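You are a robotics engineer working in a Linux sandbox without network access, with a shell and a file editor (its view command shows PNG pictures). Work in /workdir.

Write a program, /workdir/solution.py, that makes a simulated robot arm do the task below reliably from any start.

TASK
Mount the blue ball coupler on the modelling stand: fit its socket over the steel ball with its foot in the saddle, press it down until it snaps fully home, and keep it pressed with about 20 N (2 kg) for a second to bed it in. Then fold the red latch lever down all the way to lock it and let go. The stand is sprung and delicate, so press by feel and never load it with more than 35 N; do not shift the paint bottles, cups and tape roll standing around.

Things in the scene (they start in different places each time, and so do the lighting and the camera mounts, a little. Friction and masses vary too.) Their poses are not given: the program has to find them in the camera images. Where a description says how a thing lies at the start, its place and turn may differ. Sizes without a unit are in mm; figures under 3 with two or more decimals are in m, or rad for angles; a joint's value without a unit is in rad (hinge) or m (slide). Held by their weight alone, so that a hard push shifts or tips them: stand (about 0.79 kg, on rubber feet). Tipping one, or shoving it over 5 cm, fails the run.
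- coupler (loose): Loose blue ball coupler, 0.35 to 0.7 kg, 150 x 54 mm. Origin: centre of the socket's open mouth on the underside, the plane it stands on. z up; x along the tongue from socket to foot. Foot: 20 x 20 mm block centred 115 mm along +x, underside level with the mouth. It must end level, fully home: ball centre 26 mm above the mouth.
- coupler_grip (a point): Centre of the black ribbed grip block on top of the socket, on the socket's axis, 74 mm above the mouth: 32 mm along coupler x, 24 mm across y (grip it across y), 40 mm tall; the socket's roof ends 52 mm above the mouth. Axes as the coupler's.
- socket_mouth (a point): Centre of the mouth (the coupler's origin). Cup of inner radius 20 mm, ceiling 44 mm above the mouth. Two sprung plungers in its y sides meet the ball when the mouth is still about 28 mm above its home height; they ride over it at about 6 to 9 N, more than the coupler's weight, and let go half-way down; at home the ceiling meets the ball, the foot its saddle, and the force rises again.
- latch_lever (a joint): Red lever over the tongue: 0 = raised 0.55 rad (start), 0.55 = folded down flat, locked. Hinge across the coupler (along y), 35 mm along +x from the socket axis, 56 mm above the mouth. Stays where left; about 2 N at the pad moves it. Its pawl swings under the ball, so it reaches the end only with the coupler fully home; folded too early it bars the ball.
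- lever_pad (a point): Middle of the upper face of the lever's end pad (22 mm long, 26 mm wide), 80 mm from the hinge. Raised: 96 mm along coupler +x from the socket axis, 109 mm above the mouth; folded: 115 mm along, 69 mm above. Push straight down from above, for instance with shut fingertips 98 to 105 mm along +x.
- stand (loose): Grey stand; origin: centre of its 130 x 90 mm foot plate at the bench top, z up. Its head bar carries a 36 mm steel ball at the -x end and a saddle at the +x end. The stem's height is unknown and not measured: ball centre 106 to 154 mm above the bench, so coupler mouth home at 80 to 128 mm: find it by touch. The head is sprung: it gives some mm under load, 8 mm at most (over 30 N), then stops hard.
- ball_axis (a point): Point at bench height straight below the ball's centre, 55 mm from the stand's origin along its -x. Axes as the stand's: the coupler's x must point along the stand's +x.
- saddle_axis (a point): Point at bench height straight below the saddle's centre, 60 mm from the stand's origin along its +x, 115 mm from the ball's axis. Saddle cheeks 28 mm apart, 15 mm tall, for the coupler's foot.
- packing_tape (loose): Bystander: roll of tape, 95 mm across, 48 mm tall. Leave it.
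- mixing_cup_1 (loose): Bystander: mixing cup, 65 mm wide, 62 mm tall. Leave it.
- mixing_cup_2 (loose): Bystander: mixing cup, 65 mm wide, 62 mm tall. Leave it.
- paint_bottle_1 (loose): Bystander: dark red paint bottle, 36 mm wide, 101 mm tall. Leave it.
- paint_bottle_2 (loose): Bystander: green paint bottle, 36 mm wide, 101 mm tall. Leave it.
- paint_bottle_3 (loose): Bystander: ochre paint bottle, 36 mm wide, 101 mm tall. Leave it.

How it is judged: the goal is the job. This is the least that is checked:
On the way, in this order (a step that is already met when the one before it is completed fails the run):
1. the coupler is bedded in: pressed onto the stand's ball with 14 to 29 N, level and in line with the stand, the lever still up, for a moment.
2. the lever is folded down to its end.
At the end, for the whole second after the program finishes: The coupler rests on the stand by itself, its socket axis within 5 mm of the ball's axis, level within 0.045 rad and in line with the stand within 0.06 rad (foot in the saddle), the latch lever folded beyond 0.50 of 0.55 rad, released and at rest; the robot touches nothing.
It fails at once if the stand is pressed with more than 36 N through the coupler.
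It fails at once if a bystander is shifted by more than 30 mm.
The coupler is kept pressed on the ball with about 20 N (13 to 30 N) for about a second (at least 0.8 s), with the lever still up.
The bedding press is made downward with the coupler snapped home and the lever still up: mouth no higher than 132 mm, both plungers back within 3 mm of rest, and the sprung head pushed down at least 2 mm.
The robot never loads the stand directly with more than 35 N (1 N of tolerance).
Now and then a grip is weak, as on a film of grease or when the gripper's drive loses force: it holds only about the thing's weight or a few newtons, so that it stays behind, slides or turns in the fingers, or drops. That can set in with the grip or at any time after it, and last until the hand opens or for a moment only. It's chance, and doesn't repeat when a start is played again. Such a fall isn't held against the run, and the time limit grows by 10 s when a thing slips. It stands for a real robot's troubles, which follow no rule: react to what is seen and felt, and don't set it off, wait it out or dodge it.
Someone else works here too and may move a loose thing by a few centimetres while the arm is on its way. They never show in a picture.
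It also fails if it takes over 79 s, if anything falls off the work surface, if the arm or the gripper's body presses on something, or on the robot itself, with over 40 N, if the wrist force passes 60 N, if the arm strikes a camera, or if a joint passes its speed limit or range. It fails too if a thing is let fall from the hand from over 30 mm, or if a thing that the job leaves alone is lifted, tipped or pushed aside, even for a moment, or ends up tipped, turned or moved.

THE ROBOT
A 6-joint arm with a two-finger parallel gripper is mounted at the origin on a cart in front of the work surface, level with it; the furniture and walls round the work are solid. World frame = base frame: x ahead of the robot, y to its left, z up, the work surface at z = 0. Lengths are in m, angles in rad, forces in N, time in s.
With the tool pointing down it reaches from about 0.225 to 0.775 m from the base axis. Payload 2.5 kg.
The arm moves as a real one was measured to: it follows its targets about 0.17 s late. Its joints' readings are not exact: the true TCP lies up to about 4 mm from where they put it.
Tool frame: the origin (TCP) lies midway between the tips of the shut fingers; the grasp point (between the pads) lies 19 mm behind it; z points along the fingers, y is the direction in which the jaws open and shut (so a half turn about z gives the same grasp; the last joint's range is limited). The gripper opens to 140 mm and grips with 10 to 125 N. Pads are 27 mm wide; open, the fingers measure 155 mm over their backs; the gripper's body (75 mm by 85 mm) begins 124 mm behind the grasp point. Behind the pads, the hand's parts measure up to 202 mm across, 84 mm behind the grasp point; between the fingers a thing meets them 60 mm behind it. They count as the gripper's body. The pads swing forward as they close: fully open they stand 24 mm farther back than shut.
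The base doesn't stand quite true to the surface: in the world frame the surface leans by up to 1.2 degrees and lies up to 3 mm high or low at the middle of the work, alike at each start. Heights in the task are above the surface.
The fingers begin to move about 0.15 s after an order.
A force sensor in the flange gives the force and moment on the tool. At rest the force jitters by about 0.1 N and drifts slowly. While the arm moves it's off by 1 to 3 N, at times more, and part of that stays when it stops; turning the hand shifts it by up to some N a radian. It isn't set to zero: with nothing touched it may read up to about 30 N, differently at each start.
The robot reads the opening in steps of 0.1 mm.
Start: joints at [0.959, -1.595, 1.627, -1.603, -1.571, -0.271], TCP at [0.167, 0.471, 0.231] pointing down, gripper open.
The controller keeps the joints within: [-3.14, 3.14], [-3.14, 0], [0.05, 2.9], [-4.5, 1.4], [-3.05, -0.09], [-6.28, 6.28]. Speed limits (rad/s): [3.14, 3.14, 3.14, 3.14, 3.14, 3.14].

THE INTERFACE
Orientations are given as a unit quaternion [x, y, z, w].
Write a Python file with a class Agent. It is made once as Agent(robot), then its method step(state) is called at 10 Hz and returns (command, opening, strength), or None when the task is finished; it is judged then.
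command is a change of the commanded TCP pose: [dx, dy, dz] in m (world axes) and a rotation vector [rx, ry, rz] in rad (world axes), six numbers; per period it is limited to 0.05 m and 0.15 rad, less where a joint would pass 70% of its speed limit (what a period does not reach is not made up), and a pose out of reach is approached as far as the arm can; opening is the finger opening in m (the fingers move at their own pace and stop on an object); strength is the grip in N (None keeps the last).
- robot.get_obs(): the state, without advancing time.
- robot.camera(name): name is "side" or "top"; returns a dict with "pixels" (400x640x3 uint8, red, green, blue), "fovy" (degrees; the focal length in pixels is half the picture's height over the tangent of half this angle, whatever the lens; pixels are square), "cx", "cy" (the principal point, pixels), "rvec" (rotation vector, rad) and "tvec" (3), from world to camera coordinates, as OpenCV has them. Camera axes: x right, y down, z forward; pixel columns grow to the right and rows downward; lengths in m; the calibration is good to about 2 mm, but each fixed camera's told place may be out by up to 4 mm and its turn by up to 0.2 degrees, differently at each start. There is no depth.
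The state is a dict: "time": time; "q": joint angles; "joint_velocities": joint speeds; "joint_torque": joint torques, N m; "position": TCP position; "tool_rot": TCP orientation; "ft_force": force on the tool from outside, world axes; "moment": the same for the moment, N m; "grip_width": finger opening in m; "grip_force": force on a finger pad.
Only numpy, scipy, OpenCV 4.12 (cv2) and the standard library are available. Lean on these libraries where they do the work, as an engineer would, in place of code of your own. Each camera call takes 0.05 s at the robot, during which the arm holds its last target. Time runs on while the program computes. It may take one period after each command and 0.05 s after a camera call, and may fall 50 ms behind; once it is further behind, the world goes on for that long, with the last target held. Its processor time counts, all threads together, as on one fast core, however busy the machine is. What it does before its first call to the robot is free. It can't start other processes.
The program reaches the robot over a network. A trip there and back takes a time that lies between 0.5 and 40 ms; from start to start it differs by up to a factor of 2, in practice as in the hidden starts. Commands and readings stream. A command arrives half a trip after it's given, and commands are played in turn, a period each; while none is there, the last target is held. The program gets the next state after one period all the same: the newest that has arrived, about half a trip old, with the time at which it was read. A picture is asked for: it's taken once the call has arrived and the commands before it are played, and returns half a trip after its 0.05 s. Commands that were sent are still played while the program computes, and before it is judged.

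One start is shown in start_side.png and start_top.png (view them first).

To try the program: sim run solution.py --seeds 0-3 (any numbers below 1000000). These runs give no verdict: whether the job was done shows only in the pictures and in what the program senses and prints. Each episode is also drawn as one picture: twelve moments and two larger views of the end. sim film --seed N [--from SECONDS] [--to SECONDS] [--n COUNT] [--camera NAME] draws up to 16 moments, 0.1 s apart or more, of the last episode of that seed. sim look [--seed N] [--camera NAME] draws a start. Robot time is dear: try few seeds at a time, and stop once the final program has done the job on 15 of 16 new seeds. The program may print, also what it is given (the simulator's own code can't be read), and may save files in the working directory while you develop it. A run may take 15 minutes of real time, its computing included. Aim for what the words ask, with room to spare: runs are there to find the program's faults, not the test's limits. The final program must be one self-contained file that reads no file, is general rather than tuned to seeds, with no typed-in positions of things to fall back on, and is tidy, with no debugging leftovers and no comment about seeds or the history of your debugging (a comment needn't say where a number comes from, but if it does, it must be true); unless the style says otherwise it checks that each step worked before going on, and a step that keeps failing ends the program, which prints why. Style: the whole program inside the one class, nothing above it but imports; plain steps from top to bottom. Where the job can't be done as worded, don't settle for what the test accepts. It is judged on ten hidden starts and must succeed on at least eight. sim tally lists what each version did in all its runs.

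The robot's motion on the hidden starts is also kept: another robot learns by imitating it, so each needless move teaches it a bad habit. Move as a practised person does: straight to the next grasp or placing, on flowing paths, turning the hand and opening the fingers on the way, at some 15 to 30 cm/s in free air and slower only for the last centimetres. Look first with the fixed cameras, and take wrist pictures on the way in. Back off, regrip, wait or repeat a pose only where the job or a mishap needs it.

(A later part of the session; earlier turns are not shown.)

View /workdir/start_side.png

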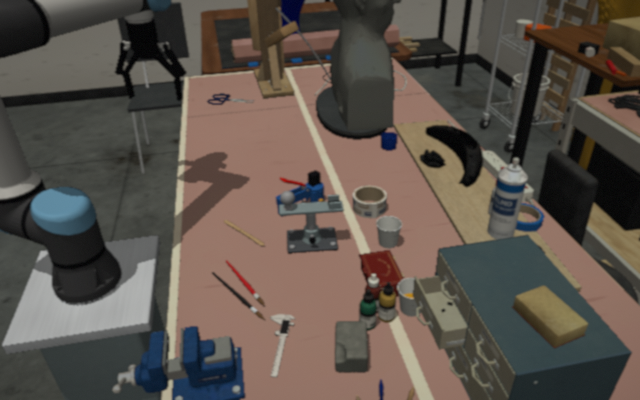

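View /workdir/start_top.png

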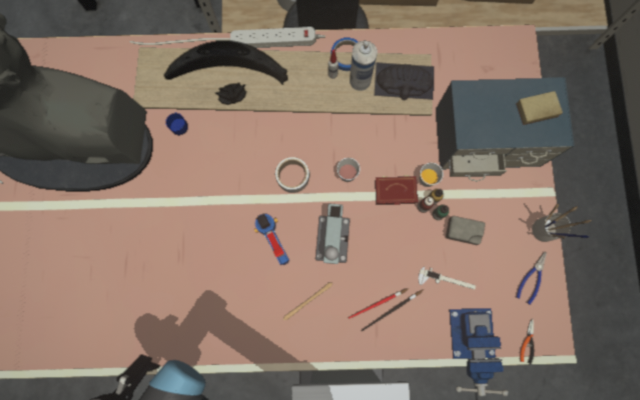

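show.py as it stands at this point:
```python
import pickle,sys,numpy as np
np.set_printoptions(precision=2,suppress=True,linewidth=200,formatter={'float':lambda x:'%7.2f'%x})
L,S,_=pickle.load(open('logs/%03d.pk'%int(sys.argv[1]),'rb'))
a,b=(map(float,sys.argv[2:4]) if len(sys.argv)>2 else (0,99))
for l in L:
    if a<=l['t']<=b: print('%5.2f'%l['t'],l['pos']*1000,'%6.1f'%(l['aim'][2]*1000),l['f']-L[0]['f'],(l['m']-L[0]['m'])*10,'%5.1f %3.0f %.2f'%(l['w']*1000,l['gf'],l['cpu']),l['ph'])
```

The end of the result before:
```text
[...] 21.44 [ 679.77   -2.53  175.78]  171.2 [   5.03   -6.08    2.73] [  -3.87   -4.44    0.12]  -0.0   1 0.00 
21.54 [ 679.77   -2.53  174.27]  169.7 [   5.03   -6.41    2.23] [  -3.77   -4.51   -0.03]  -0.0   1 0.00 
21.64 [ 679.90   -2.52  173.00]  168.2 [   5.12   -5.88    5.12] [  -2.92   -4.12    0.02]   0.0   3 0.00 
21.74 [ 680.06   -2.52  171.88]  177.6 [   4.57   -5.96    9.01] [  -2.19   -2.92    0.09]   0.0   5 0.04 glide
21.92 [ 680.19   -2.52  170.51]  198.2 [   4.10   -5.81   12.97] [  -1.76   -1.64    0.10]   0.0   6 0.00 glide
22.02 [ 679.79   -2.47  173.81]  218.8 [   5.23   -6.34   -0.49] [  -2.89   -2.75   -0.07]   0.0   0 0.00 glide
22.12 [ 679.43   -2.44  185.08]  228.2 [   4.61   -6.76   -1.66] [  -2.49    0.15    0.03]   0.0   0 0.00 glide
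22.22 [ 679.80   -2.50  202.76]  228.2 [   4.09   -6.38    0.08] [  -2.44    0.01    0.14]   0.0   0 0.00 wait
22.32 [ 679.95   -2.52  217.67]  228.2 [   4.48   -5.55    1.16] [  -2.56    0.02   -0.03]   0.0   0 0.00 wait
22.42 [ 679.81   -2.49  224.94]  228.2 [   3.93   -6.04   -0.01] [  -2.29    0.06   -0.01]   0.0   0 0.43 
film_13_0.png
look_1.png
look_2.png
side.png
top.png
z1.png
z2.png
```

View /workdir/pics/film_13_0.png

```bash
cd /workdir; cat > shots.py <<'E'
import pickle,sys,numpy as np,cv2
from scipy.spatial.transform import Rotation as R
T=[]
for a in sys.argv[1:]:
  L,S,_=pickle.load(open('logs/%03d.pk'%int(a),'rb'))
  for n,t,c,p,q in S[2:]:
    f=200/np.tan(np.radians(c['fovy'])/2);X=R.from_rotvec(c['rvec']).apply(p+[.02,0,-.06])+c['tvec'];u,v=(X[:2]/X[2]*f+[c['cx'],c['cy']]).astype(int)
    im=np.pad(c['pixels'],((100,100),(100,100),(0,0)))[v+40:v+160,u+40:u+160,::-1]
    im=cv2.resize(np.clip(im*1.3,0,255).astype('u1'),None,fx=3.2,fy=3.2,interpolation=cv2.INTER_CUBIC);cv2.putText(im,'%s %.1f'%(a,t),(5,20),0,.6,(255,255,255),2);T.append(im)
while len(T)%5:T.append(0*T[0])
cv2.imwrite('pics/s.png',np.vstack([np.hstack(T[k:k+5]) for k in range(0,len(T),5)]))
E
python3 shots.py 0
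```

View /workdir/pics/s.png

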